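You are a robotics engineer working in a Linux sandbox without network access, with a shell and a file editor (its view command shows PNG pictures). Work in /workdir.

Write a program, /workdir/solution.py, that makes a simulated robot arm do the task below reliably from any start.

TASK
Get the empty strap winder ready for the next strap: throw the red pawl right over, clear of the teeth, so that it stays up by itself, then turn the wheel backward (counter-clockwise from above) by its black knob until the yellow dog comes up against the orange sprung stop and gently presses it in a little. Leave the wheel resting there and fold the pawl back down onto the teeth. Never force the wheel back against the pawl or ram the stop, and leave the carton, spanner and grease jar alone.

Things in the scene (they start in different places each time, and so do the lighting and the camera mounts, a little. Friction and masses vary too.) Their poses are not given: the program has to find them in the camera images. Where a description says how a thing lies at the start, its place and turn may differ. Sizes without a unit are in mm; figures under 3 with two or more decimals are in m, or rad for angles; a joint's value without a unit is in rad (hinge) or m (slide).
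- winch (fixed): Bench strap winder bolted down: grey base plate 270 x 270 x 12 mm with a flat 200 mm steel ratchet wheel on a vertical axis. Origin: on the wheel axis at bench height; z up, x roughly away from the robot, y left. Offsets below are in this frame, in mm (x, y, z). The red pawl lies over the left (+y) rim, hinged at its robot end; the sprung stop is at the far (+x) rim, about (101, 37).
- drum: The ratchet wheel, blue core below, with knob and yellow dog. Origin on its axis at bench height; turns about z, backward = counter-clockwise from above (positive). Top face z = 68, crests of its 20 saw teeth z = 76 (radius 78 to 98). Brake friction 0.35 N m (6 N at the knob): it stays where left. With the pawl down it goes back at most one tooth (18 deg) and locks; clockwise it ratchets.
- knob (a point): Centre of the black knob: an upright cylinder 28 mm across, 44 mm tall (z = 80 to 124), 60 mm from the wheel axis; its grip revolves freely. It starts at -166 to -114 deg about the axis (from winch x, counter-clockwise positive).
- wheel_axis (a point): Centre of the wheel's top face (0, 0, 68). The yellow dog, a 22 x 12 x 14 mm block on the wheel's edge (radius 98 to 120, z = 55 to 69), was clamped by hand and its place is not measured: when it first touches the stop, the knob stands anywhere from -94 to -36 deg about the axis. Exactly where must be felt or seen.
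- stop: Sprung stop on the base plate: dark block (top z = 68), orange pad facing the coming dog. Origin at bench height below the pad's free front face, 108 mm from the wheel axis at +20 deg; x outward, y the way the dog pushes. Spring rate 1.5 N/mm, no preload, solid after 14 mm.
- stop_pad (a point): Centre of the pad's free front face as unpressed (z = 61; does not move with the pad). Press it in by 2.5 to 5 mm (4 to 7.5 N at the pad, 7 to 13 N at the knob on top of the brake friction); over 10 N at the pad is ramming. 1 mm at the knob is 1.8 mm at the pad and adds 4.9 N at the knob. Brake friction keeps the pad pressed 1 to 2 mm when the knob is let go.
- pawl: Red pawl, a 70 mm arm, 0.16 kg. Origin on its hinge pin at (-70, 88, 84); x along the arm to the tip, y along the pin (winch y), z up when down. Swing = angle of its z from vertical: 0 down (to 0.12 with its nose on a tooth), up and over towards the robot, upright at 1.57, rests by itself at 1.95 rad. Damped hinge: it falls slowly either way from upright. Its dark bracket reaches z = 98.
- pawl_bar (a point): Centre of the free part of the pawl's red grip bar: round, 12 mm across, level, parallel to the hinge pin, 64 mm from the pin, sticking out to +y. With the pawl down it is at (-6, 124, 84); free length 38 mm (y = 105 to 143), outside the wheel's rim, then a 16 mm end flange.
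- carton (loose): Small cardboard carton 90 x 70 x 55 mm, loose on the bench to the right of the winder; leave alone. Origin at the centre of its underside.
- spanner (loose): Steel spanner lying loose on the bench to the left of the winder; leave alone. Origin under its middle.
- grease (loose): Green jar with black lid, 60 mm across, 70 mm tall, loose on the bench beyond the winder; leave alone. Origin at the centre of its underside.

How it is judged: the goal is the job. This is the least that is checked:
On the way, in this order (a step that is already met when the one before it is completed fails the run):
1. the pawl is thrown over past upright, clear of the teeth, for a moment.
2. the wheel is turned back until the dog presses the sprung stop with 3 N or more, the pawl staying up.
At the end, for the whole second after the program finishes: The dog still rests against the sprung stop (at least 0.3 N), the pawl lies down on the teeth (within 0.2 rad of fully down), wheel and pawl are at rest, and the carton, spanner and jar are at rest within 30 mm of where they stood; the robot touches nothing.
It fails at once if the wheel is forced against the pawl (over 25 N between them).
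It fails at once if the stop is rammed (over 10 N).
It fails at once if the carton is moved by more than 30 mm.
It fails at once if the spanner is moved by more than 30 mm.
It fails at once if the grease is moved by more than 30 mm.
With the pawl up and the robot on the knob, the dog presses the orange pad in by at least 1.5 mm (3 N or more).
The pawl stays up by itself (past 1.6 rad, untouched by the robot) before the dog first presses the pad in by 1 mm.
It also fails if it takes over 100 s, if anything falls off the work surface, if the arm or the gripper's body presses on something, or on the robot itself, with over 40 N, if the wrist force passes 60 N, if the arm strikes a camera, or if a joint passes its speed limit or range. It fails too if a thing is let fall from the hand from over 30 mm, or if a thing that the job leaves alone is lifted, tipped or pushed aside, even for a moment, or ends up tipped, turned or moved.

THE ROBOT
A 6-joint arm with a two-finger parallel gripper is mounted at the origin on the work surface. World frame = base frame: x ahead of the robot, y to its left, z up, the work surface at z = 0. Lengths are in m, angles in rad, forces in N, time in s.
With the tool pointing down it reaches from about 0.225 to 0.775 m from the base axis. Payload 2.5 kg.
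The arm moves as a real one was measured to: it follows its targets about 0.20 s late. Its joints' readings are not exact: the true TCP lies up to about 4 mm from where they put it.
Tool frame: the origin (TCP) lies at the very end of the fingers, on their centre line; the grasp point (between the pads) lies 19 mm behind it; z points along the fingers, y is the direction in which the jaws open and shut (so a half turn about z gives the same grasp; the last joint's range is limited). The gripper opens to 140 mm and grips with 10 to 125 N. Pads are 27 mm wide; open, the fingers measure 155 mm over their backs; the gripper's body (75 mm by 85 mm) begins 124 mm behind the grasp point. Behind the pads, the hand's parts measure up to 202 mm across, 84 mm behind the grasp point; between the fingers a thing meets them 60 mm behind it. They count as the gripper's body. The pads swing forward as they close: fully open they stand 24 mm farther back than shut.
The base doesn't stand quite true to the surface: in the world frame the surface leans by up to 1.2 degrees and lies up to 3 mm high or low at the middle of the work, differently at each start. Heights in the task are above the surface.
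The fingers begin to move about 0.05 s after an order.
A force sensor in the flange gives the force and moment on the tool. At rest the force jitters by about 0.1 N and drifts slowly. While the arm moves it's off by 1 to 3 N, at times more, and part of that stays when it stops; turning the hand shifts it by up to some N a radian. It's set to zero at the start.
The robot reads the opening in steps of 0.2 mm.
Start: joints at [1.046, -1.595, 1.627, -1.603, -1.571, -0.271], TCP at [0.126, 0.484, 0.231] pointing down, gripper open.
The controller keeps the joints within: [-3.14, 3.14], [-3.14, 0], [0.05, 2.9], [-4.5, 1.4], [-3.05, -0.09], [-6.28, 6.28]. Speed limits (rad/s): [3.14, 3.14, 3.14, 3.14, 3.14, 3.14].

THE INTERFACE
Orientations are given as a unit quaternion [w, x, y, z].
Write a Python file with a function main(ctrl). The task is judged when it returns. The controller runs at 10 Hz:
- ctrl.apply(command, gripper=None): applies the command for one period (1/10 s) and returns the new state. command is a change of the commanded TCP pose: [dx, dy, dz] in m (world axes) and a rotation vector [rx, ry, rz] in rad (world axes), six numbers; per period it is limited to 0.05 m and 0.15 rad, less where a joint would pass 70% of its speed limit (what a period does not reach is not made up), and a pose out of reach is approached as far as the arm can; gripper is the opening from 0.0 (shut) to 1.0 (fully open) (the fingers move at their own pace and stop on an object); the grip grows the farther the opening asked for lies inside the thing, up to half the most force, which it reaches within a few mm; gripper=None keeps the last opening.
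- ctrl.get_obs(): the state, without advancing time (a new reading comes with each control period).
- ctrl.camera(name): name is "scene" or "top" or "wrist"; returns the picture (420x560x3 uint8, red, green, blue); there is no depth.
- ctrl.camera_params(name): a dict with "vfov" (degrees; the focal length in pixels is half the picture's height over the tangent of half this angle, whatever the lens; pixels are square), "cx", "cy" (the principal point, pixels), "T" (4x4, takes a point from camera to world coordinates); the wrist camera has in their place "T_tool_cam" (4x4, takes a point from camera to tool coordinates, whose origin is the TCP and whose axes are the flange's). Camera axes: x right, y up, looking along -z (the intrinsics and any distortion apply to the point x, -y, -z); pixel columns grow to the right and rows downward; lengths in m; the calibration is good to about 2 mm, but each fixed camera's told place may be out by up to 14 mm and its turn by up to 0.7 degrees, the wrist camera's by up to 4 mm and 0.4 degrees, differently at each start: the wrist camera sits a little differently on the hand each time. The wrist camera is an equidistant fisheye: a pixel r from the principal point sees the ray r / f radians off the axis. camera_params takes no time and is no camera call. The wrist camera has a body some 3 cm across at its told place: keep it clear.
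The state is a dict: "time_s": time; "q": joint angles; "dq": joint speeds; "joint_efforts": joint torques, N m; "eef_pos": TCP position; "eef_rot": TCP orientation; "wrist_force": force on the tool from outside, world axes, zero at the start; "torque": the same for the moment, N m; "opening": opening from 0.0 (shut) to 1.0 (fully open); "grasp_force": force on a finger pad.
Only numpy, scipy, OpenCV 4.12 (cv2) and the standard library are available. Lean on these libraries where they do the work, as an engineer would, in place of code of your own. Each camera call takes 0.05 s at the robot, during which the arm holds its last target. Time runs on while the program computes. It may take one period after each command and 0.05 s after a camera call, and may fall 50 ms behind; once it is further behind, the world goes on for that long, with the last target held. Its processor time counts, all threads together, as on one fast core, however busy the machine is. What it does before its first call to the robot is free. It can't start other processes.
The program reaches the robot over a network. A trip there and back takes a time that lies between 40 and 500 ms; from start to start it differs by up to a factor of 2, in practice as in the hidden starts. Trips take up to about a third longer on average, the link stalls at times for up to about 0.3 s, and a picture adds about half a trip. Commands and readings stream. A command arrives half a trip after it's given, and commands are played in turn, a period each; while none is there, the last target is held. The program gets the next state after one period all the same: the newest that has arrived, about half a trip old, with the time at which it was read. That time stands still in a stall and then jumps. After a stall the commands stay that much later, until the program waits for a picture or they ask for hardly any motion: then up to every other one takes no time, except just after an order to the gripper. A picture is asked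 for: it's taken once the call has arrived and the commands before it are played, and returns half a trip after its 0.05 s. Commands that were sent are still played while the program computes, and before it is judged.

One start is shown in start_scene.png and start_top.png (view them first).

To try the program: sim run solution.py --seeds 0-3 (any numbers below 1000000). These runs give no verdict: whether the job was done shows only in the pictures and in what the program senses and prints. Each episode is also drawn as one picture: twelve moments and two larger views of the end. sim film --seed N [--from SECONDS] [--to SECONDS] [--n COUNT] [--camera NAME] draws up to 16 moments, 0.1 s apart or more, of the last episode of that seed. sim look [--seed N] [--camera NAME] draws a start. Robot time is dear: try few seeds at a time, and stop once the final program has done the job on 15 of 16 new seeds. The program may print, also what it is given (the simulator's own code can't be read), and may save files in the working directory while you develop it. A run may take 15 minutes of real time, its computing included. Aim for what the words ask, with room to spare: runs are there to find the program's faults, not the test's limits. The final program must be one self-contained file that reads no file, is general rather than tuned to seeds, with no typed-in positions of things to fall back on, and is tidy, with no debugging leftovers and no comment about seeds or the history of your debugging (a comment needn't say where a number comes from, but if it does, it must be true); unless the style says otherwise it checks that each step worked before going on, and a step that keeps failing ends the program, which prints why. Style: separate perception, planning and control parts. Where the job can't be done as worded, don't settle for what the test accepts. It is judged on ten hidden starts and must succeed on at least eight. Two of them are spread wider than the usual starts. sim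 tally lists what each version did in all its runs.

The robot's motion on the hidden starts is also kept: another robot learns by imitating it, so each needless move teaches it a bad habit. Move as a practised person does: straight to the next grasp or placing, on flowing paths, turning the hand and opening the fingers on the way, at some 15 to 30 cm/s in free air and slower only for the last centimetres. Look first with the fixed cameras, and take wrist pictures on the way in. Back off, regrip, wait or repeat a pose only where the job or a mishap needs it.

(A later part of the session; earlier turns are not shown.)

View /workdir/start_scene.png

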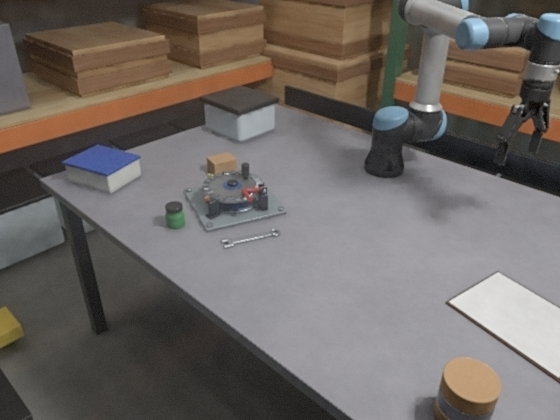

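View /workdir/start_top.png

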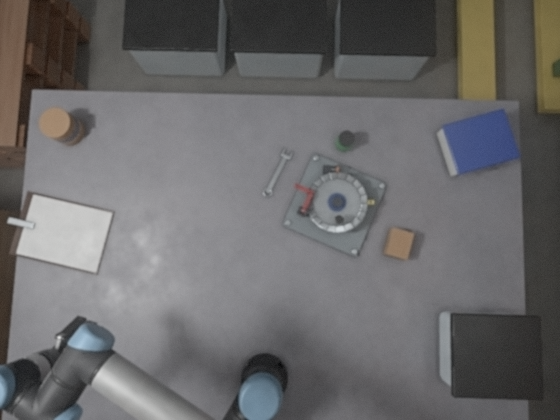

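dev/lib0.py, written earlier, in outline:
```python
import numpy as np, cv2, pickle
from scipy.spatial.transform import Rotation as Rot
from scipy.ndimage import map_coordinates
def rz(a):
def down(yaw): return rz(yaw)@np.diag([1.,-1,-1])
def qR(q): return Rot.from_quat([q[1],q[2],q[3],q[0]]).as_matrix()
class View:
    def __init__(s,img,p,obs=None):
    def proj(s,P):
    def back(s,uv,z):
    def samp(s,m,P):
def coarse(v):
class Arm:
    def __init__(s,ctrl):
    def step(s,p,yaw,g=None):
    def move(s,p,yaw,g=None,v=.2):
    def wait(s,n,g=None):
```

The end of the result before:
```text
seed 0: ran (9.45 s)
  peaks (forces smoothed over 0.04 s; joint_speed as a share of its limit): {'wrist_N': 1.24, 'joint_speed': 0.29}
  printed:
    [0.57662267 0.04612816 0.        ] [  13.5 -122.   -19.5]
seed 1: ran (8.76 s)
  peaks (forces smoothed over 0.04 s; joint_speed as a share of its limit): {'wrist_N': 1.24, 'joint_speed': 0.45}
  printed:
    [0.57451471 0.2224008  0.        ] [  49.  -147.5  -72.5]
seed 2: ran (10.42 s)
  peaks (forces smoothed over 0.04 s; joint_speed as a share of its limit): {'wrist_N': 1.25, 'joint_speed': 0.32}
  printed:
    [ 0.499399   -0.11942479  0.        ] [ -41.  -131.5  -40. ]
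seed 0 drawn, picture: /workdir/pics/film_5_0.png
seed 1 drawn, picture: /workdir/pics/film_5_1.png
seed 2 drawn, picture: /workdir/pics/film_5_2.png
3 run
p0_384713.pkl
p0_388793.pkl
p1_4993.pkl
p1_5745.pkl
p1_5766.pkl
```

```bash
cd /workdir; python3 -c "
import pickle,glob,cv2,numpy as np
rows=[]
for f in sorted(glob.glob('data/p1_*')):
    pics,log,e=pickle.load(open(f,'rb'))
    rows.append(np.vstack([p[1][...,::-1] for p in pics[3:]]))
    print([ (p[0],p[3]['eef_pos'].round(4),p[3]['opening']) for p in pics[3:]], log[-1][1])
cv2.imwrite('/tmp/a.png',np.hstack(rows))"
```

View /tmp/a.png

```text
[('bar_open', array([ 0.5762, -0.0218,  0.17  ]), 1.0006857142857142), ('bar_40', array([ 0.5762, -0.0219,  0.14  ]), 0.39942142857142854), ('knob', array([ 0.4401, -0.1272,  0.1701]), 0.45059285714285713), ('end', array([ 0.4736, -0.1735,  0.1451]), 0.20042142857142856)] [ 0.47356833 -0.1735799   0.145     ]
[('bar_open', array([0.4769, 0.2993, 0.17  ]), 1.0006857142857142), ('bar_40', array([0.477 , 0.2992, 0.14  ]), 0.39942142857142854), ('knob', array([0.5656, 0.1632, 0.17  ]), 0.45059285714285713), ('end', array([0.6337, 0.213 , 0.145 ]), 0.20042142857142856)] [0.63377601 0.21301473 0.145     ]
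[('bar_open', array([0.5418, 0.1654, 0.17  ]), 1.0006857142857142), ('bar_40', array([0.5418, 0.1653, 0.14  ]), 0.39942142857142854), ('knob', array([ 0.5576, -0.0106,  0.17  ]), 0.45059285714285713), ('end', array([ 0.5951, -0.0109,  0.145 ]), 0.20042142857142856)] [ 0.59516369 -0.01093523  0.145     ]
```

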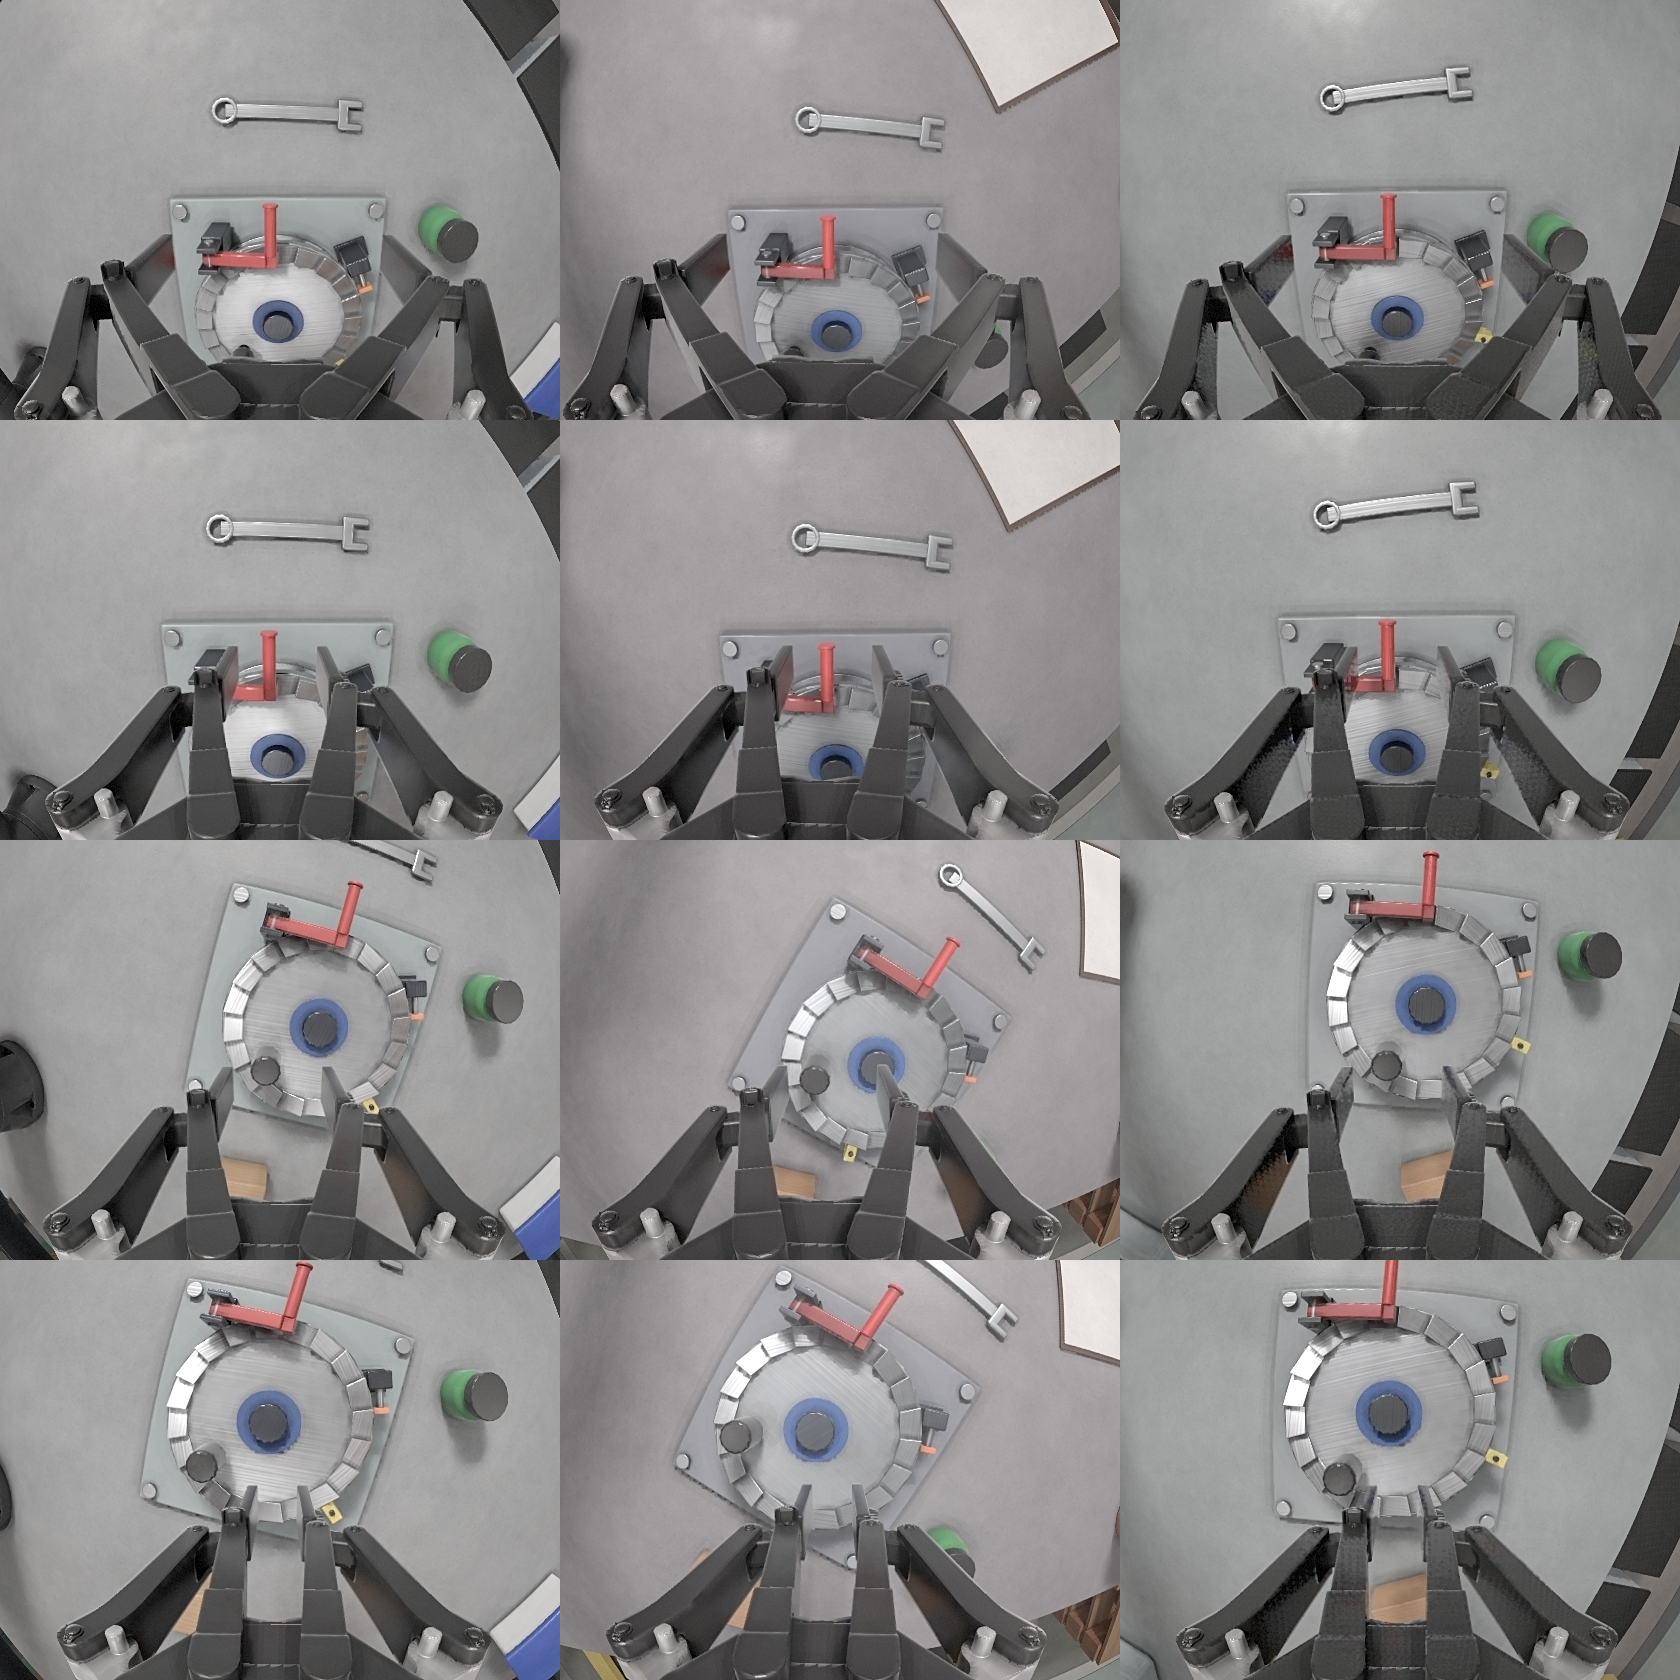

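```bash
cd /workdir; python3 -c "
import pickle,glob,cv2,numpy as np
fs=sorted(glob.glob('data/p1_*'))
P=[pickle.load(open(f,'rb'))[0] for f in fs]
z=lambda im,k:cv2.resize(np.ascontiguousarray(im[...,::-1]),None,fx=k,fy=k,interpolation=cv2.INTER_CUBIC)
cv2.imwrite('/tmp/a.png',z(P[2][6][1][0:300,140:430],5))
cv2.imwrite('/tmp/b.png',np.vstack([z(P[i][3][1][185:365,90:470],4) for i in (0,2)]))
cv2.imwrite('/tmp/c.png',np.vstack([z(P[i][1][1][215:420,40:520],3) for i in (0,1,2)]))
"
```

View /tmp/a.png

View /tmp/b.png

View /tmp/c.png

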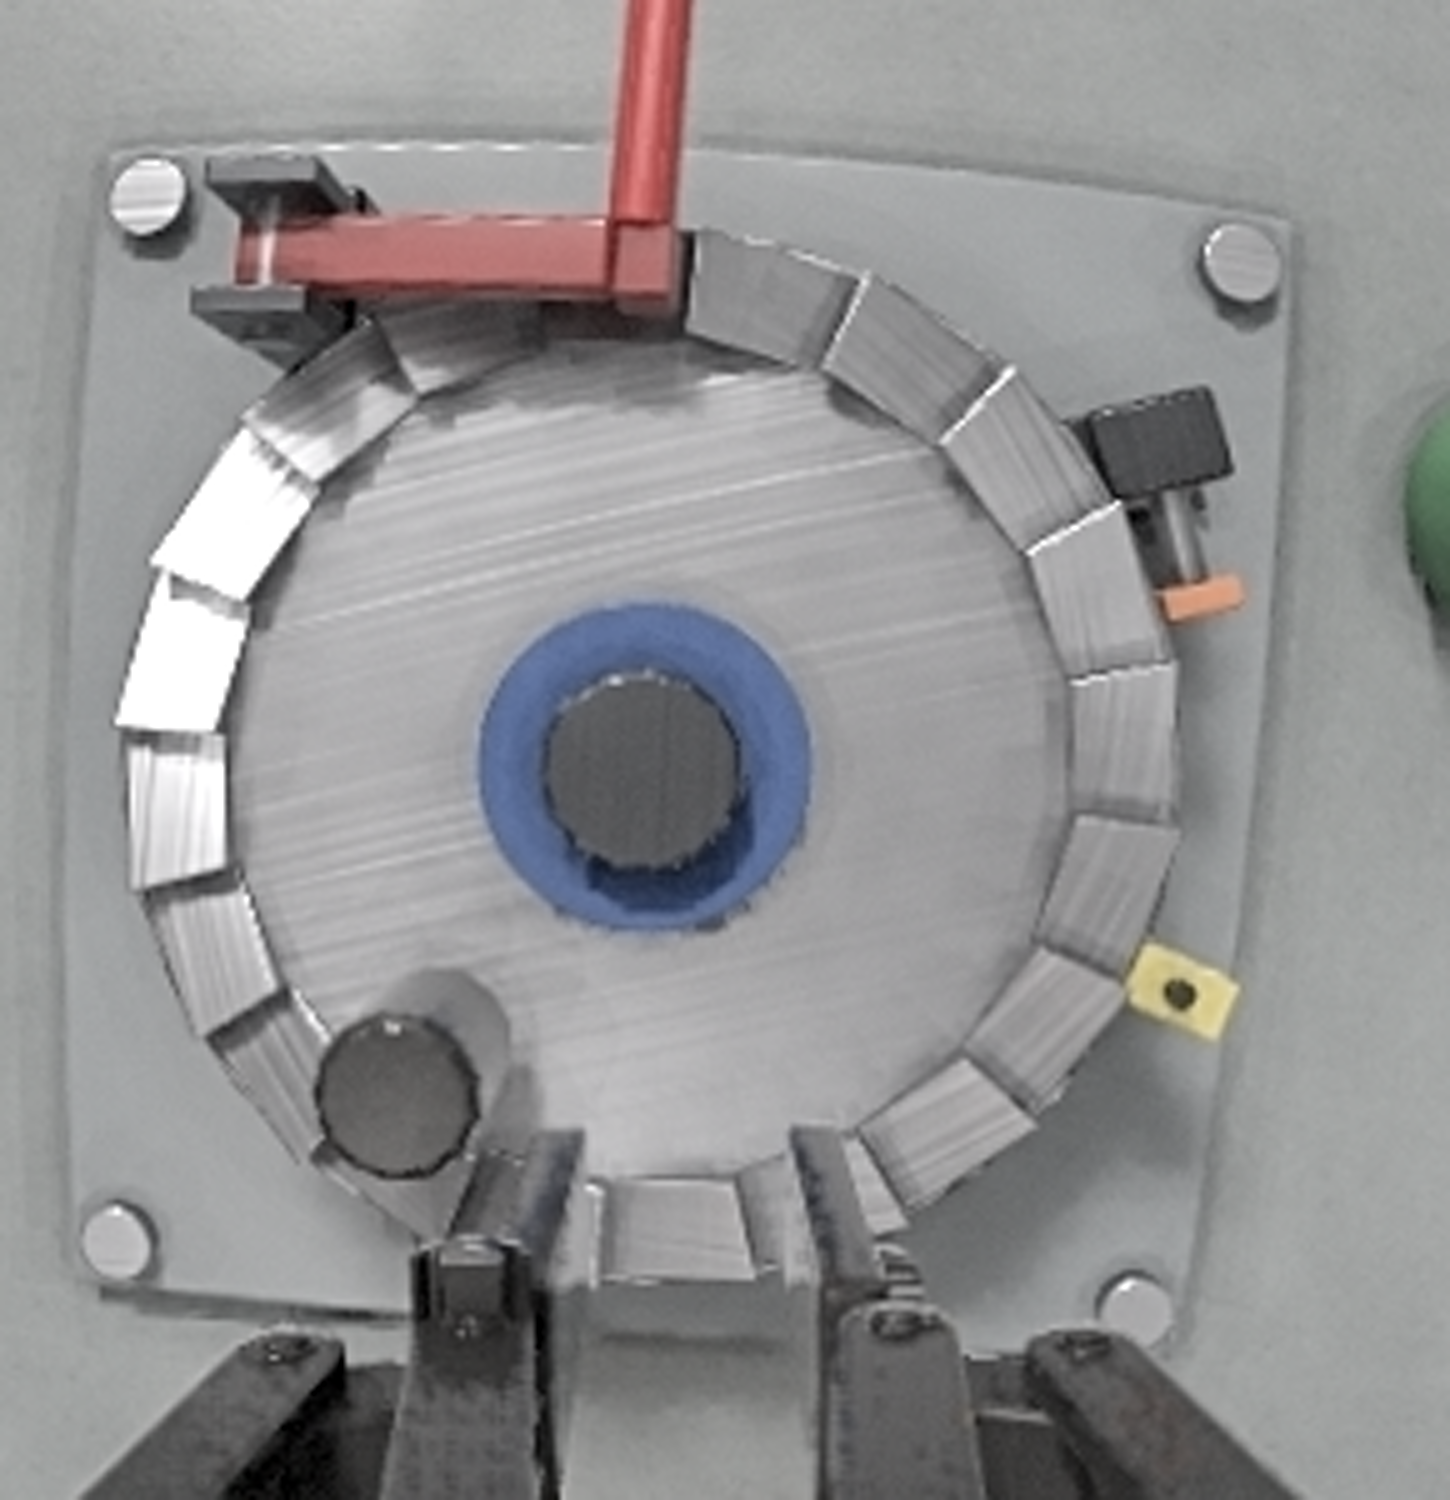

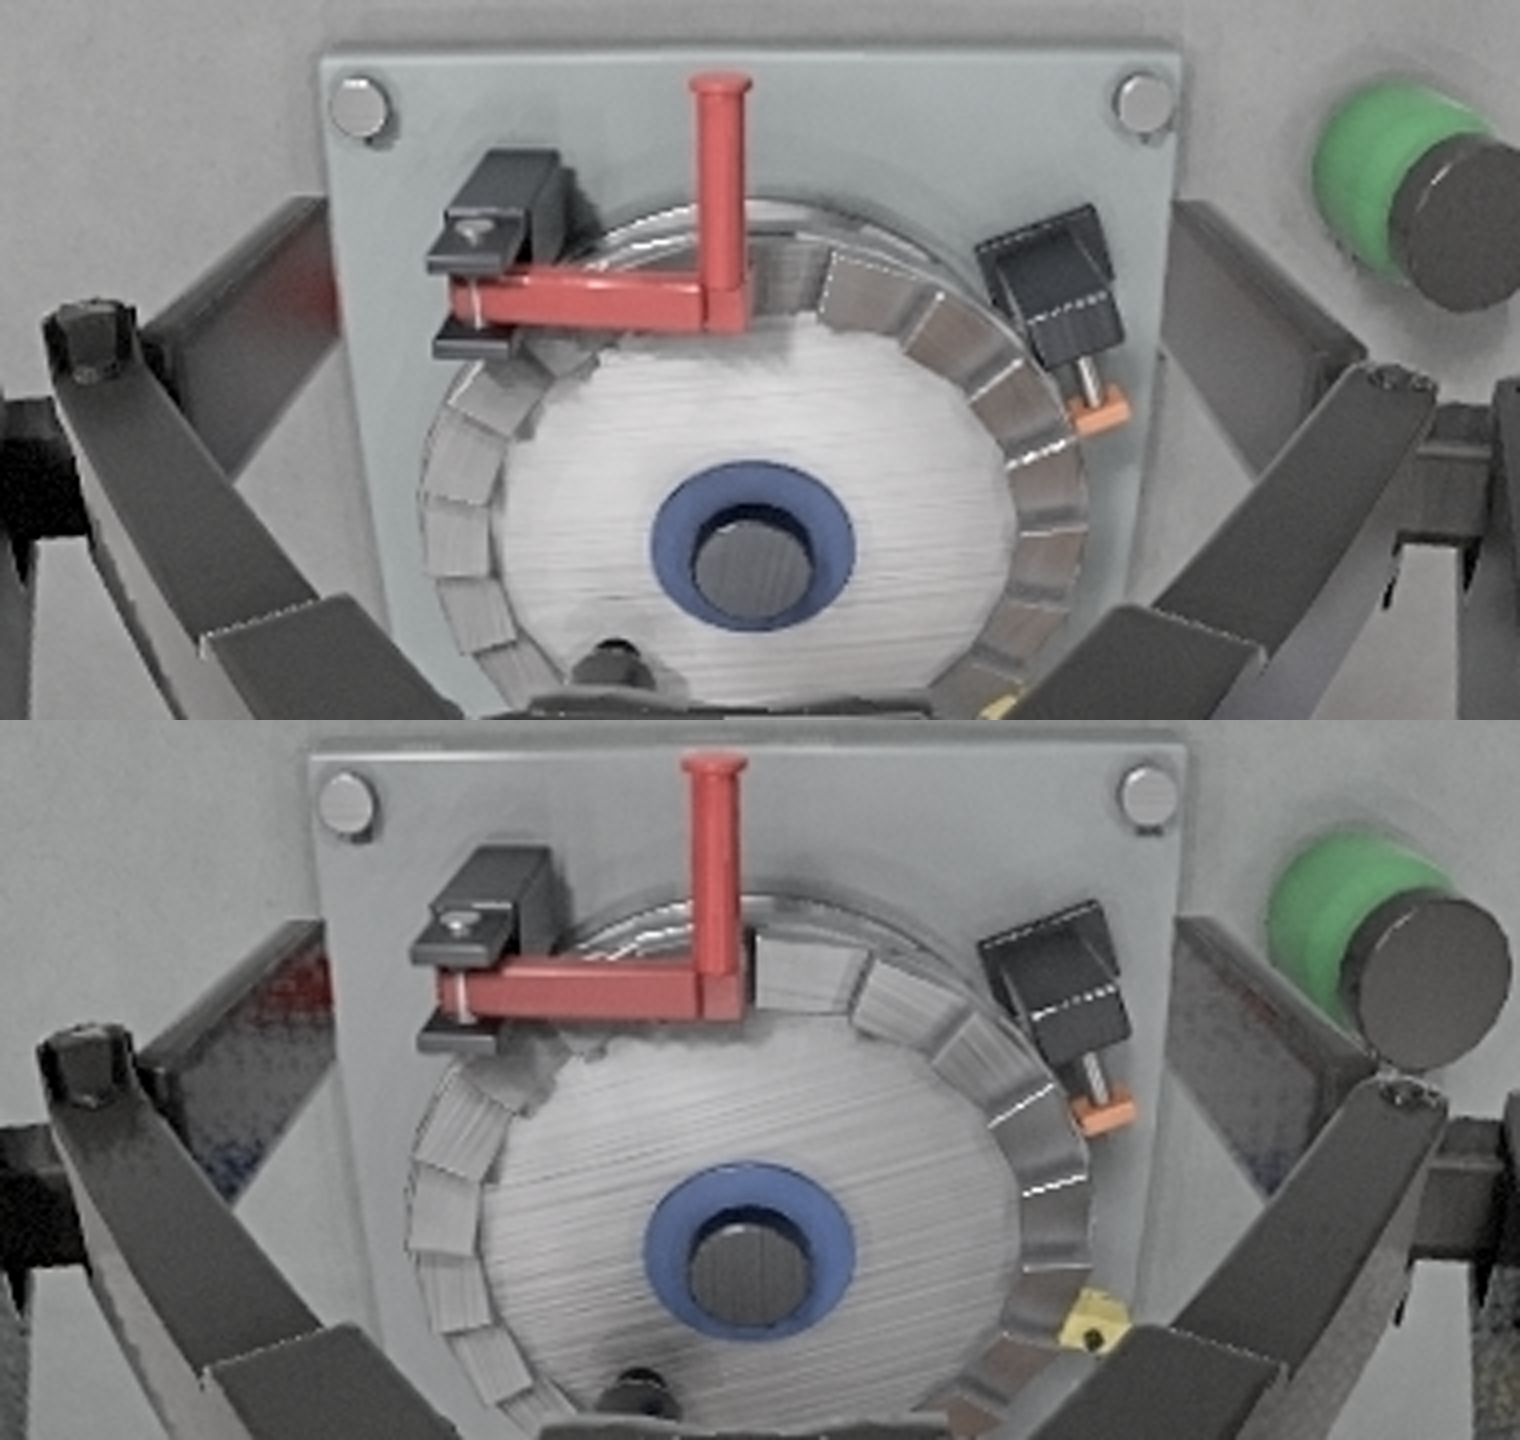

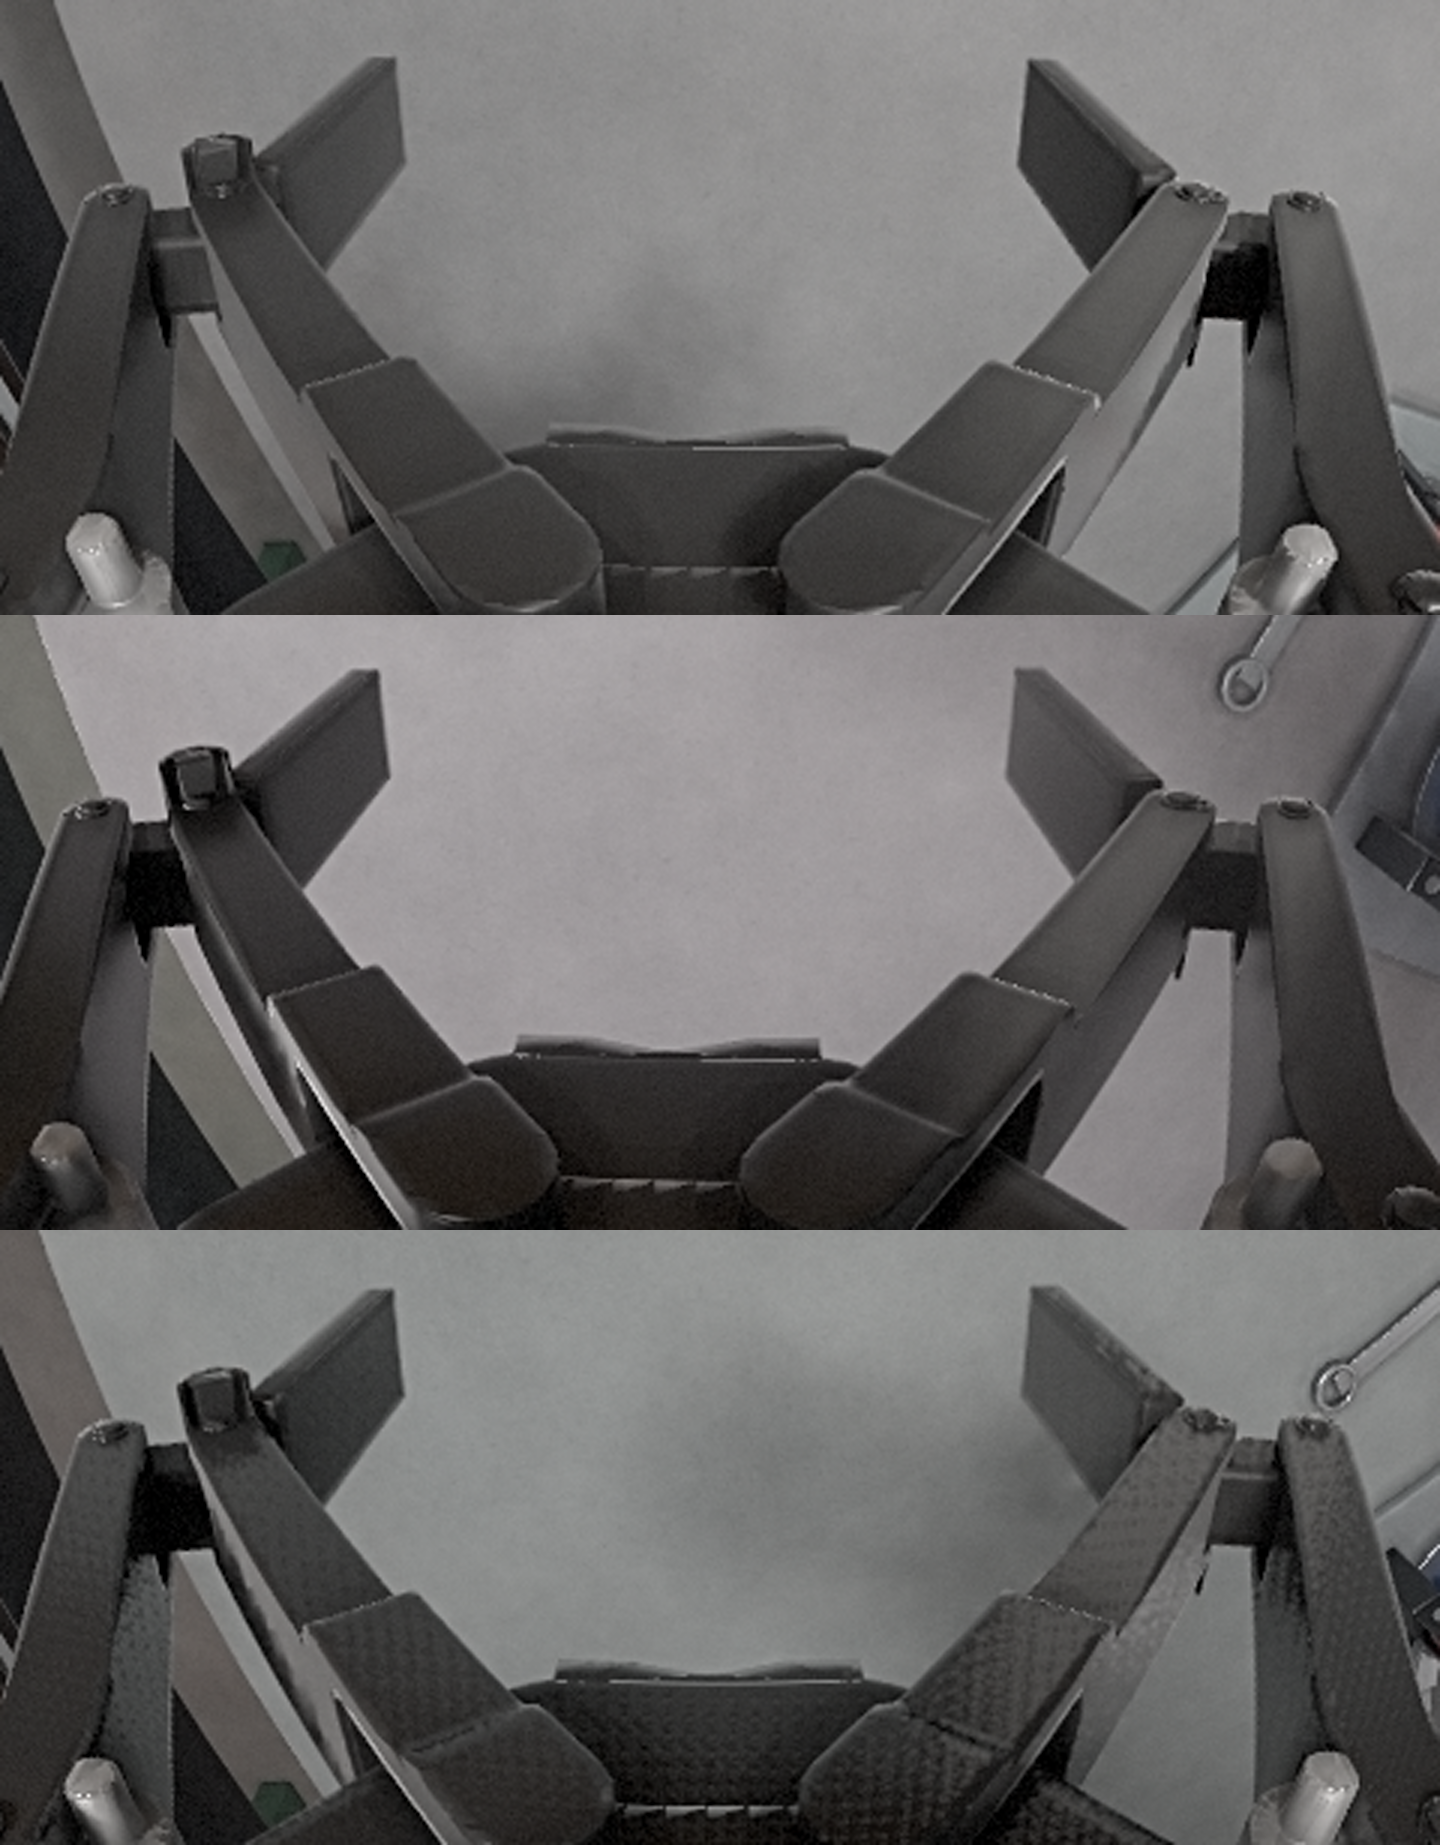

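```bash
cd /workdir; cat > dev/t1.py <<'E'
import sys; sys.path.insert(0,'dev')
from lib0 import *
import glob
np.set_printoptions(precision=2,suppress=True)
for f in sorted(glob.glob('data/p1_*')):
    pics,log,(c,yaw,k,dg)=pickle.load(open(f,'rb'))
    n,im,p,o=pics[1]
    v=View(im,p,dict(eef_rot=[1,0,0,0],eef_pos=[0,0,0]))
    print(v.proj(np.array([[x,y,-.024] for y in(-.07,.07) for x in (.0135,-.0135)])).ravel())
    out=[]
    for n,im,p,o in pics[3:]:
        v=View(im,p,o)
        # orthophoto at wheel height
        g=np.arange(-160,160,.5)*1e-3
        X,Y=np.meshgrid(g,-g); P=c+np.stack([X,Y,0*X+.068],-1)@rz(yaw).T
        uv=v.proj(P).astype(np.float32)
        out.append(cv2.remap(im,uv[...,0],uv[...,1],cv2.INTER_CUBIC))
        m=(v.blue>.12).astype(np.uint8); cs,_=cv2.findContours(m,0,1); cs=max(cs,key=cv2.contourArea)[:,0]
        Q=v.back(cs,.07); (cx,cy),r=cv2.minEnclosingCircle((Q[:,:2]*1e3).astype(np.float32)); print(n,round(cx,1),round(cy,1),round(r,1))
cv2.imwrite('/tmp/a.png',np.vstack([np.hstack(out[:2]),np.hstack(out[2:])])[...,::-1])
E
python3 dev/t1.py
```

View /tmp/a.png

```text
[169.75 227.38 173.55 264.81 380.03 227.29 376.6  264.95]
bar_open 486.9 -125.9 29.9
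bar_40 486.8 -125.8 30.0
knob 487.8 -127.3 30.4
end 487.8 -127.6 30.5
[169.76 227.38 173.56 264.81 380.04 227.28 376.61 264.95]
bar_open 590.0 199.5 31.2
bar_40 590.1 199.3 31.2
knob 591.2 201.1 30.6
end 590.9 200.4 30.5
[169.77 227.38 173.56 264.8  380.04 227.28 376.61 264.95]
bar_open 572.6 36.7 31.6
bar_40 572.4 36.3 31.7
knob 572.2 40.0 31.3
end 571.3 40.1 31.5
```

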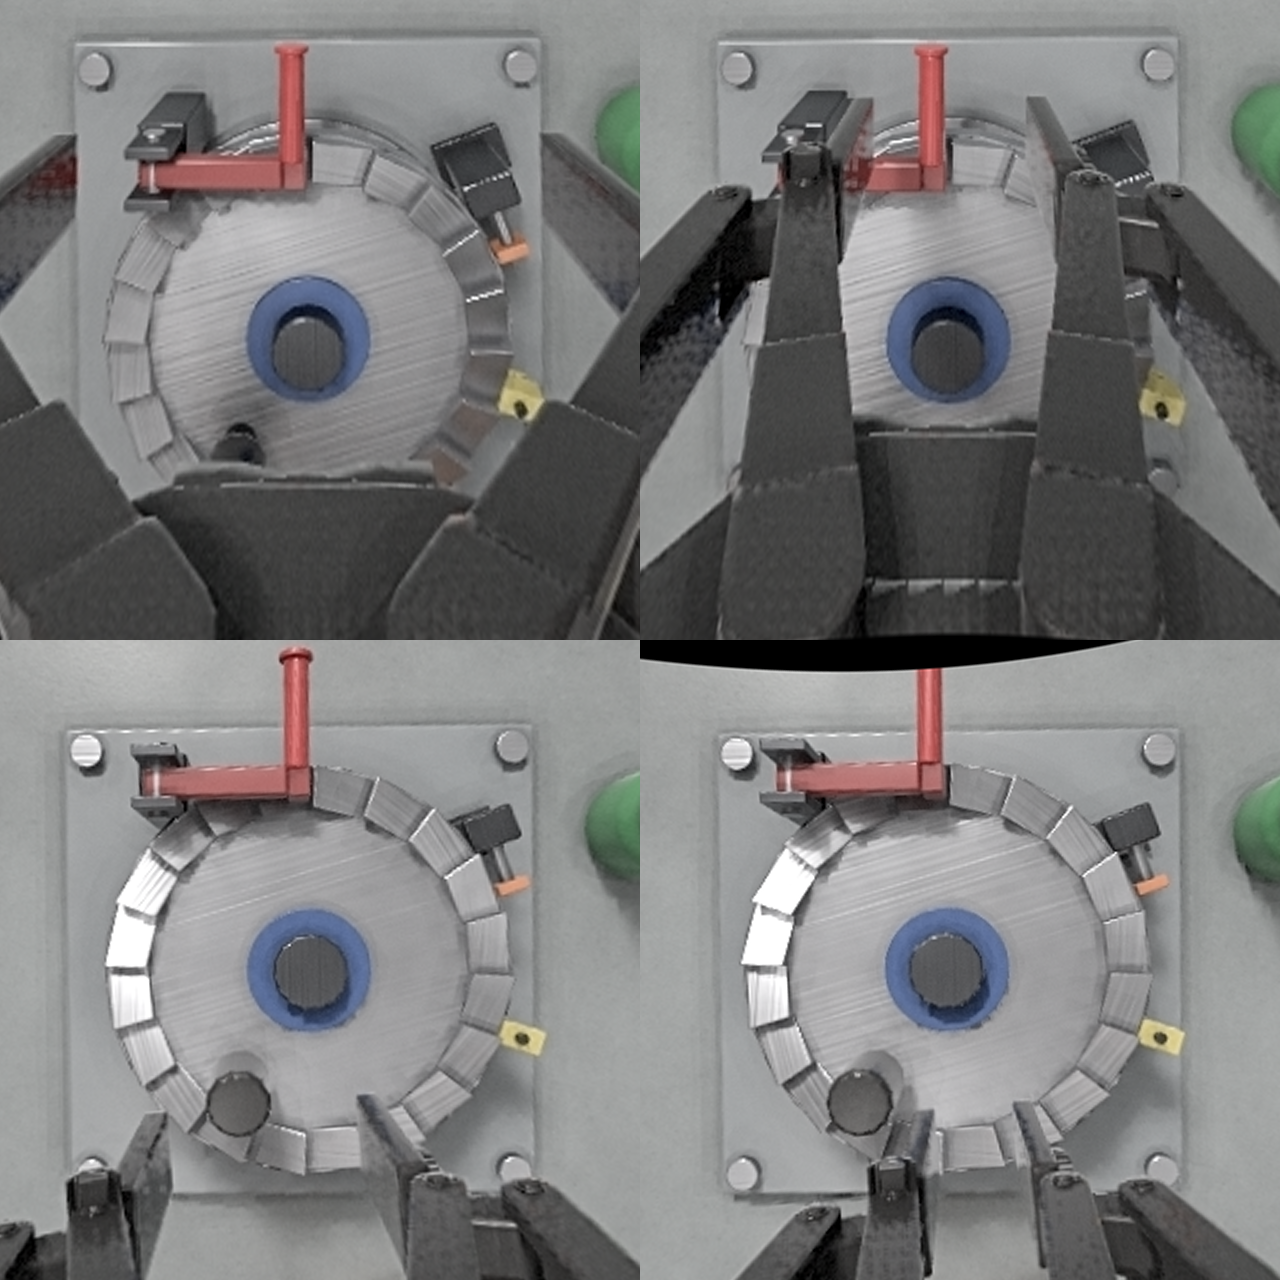

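```bash
cd /workdir; cat > dev/t2.py <<'E'
import sys; sys.path.insert(0,'dev')
from lib0 import *
from scipy.optimize import least_squares
import glob, itertools,time
np.set_printoptions(precision=2,suppress=True,linewidth=200)
MM=1e-3
def channels(v):
    im=cv2.GaussianBlur(v.img.astype(np.float32),(0,0),0.6); im/=np.median(im[20:220:4,120:440:4].reshape(-1,3),0)
    r,g,b=cv2.split(im); v.ch=dict(red=r-(g+b)/2,blue=b-(r+g)/2,warm=(r+g)/2-b,dark=-(r+g+b)/3)
def box(x,y,z): return np.array(list(itertools.product(x,y,z)),float)*MM
A=np.linspace(0,2*np.pi,32,endpoint=False)
def disc(r,z,x=0): return np.stack([x+r*np.cos(A),r*np.sin(A),z+0*A],1)*MM
def rod(r,ys,x): return np.array([[x+r*np.cos(a),y,r*np.sin(a)] for y in ys for a in A])*MM
def edges(v,ch,uv,reach):
    h=cv2.convexHull(uv.astype(np.float32),returnPoints=False)[:,0]; i,j=h,np.roll(h,-1)
    L=np.linalg.norm(uv[j]-uv[i],axis=1); cum=np.r_[0,np.cumsum(L)]; s=np.arange(.75,cum[-1],1.5); k=np.searchsorted(cum,s)-1
    t=((s-cum[k])/L[k])[:,None]; i,j=i[k],j[k]; p=uv[i]*(1-t)+uv[j]*t; d=(uv[j]-uv[i])/L[k,None]; n=np.stack([d[:,1],-d[:,0]],1)
    n*=np.sign(((p-uv.mean(0))*n).sum(1))[:,None]
    off=np.arange(-reach-1.5,reach+1.51,.5); q=p[:,None]+n[:,None]*off[:,None]
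    pr=map_coordinates(v.ch[ch],[q[...,1],q[...,0]],order=1,cval=np.nan); g=pr[:,:-2]-pr[:,2:]; ok=np.isfinite(g).all(1); g=np.nan_to_num(g)
    m=g[:,2:-2].argmax(1)+2; r=np.arange(len(m))[:,None]; w=m[:,None]+np.arange(-2,3); gw=g[r,w]; pk=gw[:,2]
    gw=np.clip(gw-.5*pk[:,None],1e-9,None); e=(gw*off[1:-1][w]).sum(1)/gw.sum(1)
    ok&=pk>max(.03,.3*np.percentile(pk,80))
    return i[ok],j[ok],t[ok],n[ok],(p+n*e[:,None])[ok]
def fit(model,x0,sig,reaches=(5,2.5,1.5)):
    x=np.array(x0,float); x0=x.copy(); sig=np.array(sig)
    for reach in reaches:
        E=[edges(v,ch,uv,reach) for v,ch,uv in model(x)]
        def res(z):
            r=np.concatenate([((uv[i]*(1-t)+uv[j]*t-q)*n).sum(1) for (v,ch,uv),(i,j,t,n,q) in zip(model(x0+z*sig),E)])
            s=reach/3; return np.r_[np.sign(r)*s*np.sqrt(np.log1p((r/s)**2)),z]
        r=least_squares(res,(x-x0)/sig,method='lm',max_nfev=20*(len(x)+1)); x=x0+r.x*sig
    return x,E,np.sqrt(np.mean(r.fun[:-len(x)]**2))
def draw(v,parts,E,k=4):
    im=cv2.resize(v.img,None,fx=k,fy=k,interpolation=cv2.INTER_CUBIC)
    for (vv,ch,uv),e in zip(parts,E):
        if vv is not v: continue
        cv2.polylines(im,[cv2.convexHull(((uv+.5)*k-.5).round().astype(np.int32))],True,(0,255,0),1)
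        for q in e[4]: cv2.circle(im,tuple(((q+.5)*k-.5).round().astype(int)),1,(0,255,255),-1)
    return im[...,::-1]
def mount(p,x):
    T=np.array(p['T_tool_cam']); T[:3,3]+=x[:3]; T[:3,:3]=Rot.from_rotvec(x[3:6]).as_matrix()@T[:3,:3]; return T
if __name__=='__main__':
  out=[]
  for f in sorted(glob.glob('data/p1_*')):
    pics,log,(c,yaw,k,dg)=pickle.load(open(f,'rb'))
    n,im,p,o=pics[1]
    v=View(im,p,dict(eef_rot=[1,0,0,0],eef_pos=[0,0,0])); channels(v)
    def model(x):
        v.T=mount(p,x); w=x[6]
        return [(v,'dark',v.proj(box((-w,w),(s*70,s*x[7]),(-24,-55)))) for s in (-1,1)]
    x,E,r=fit(model,[0]*6+[12.5,76],[.003]*3+[.004]*3+[2,2],(10,5,2.5,1.5)); print(x[:6]*1e3,x[6:],r)
    out.append(draw(v,model(x),E)[860:1240,400:1800])
  cv2.imwrite('/tmp/a.png',np.vstack(out))
E
python3 dev/t2.py
```

View /tmp/a.png

```text
[ 3.3  -0.98  1.91  2.17  0.97 -2.76] [12.79 75.96] 0.14618561053748527
[ 2.01  1.96  3.26 -1.17  0.88  1.31] [12.9  76.39] 0.18240151864337256
[ 2.33 -1.66  3.7  -2.36  1.57  4.41] [12.67 76.11] 0.25669648326158134
```

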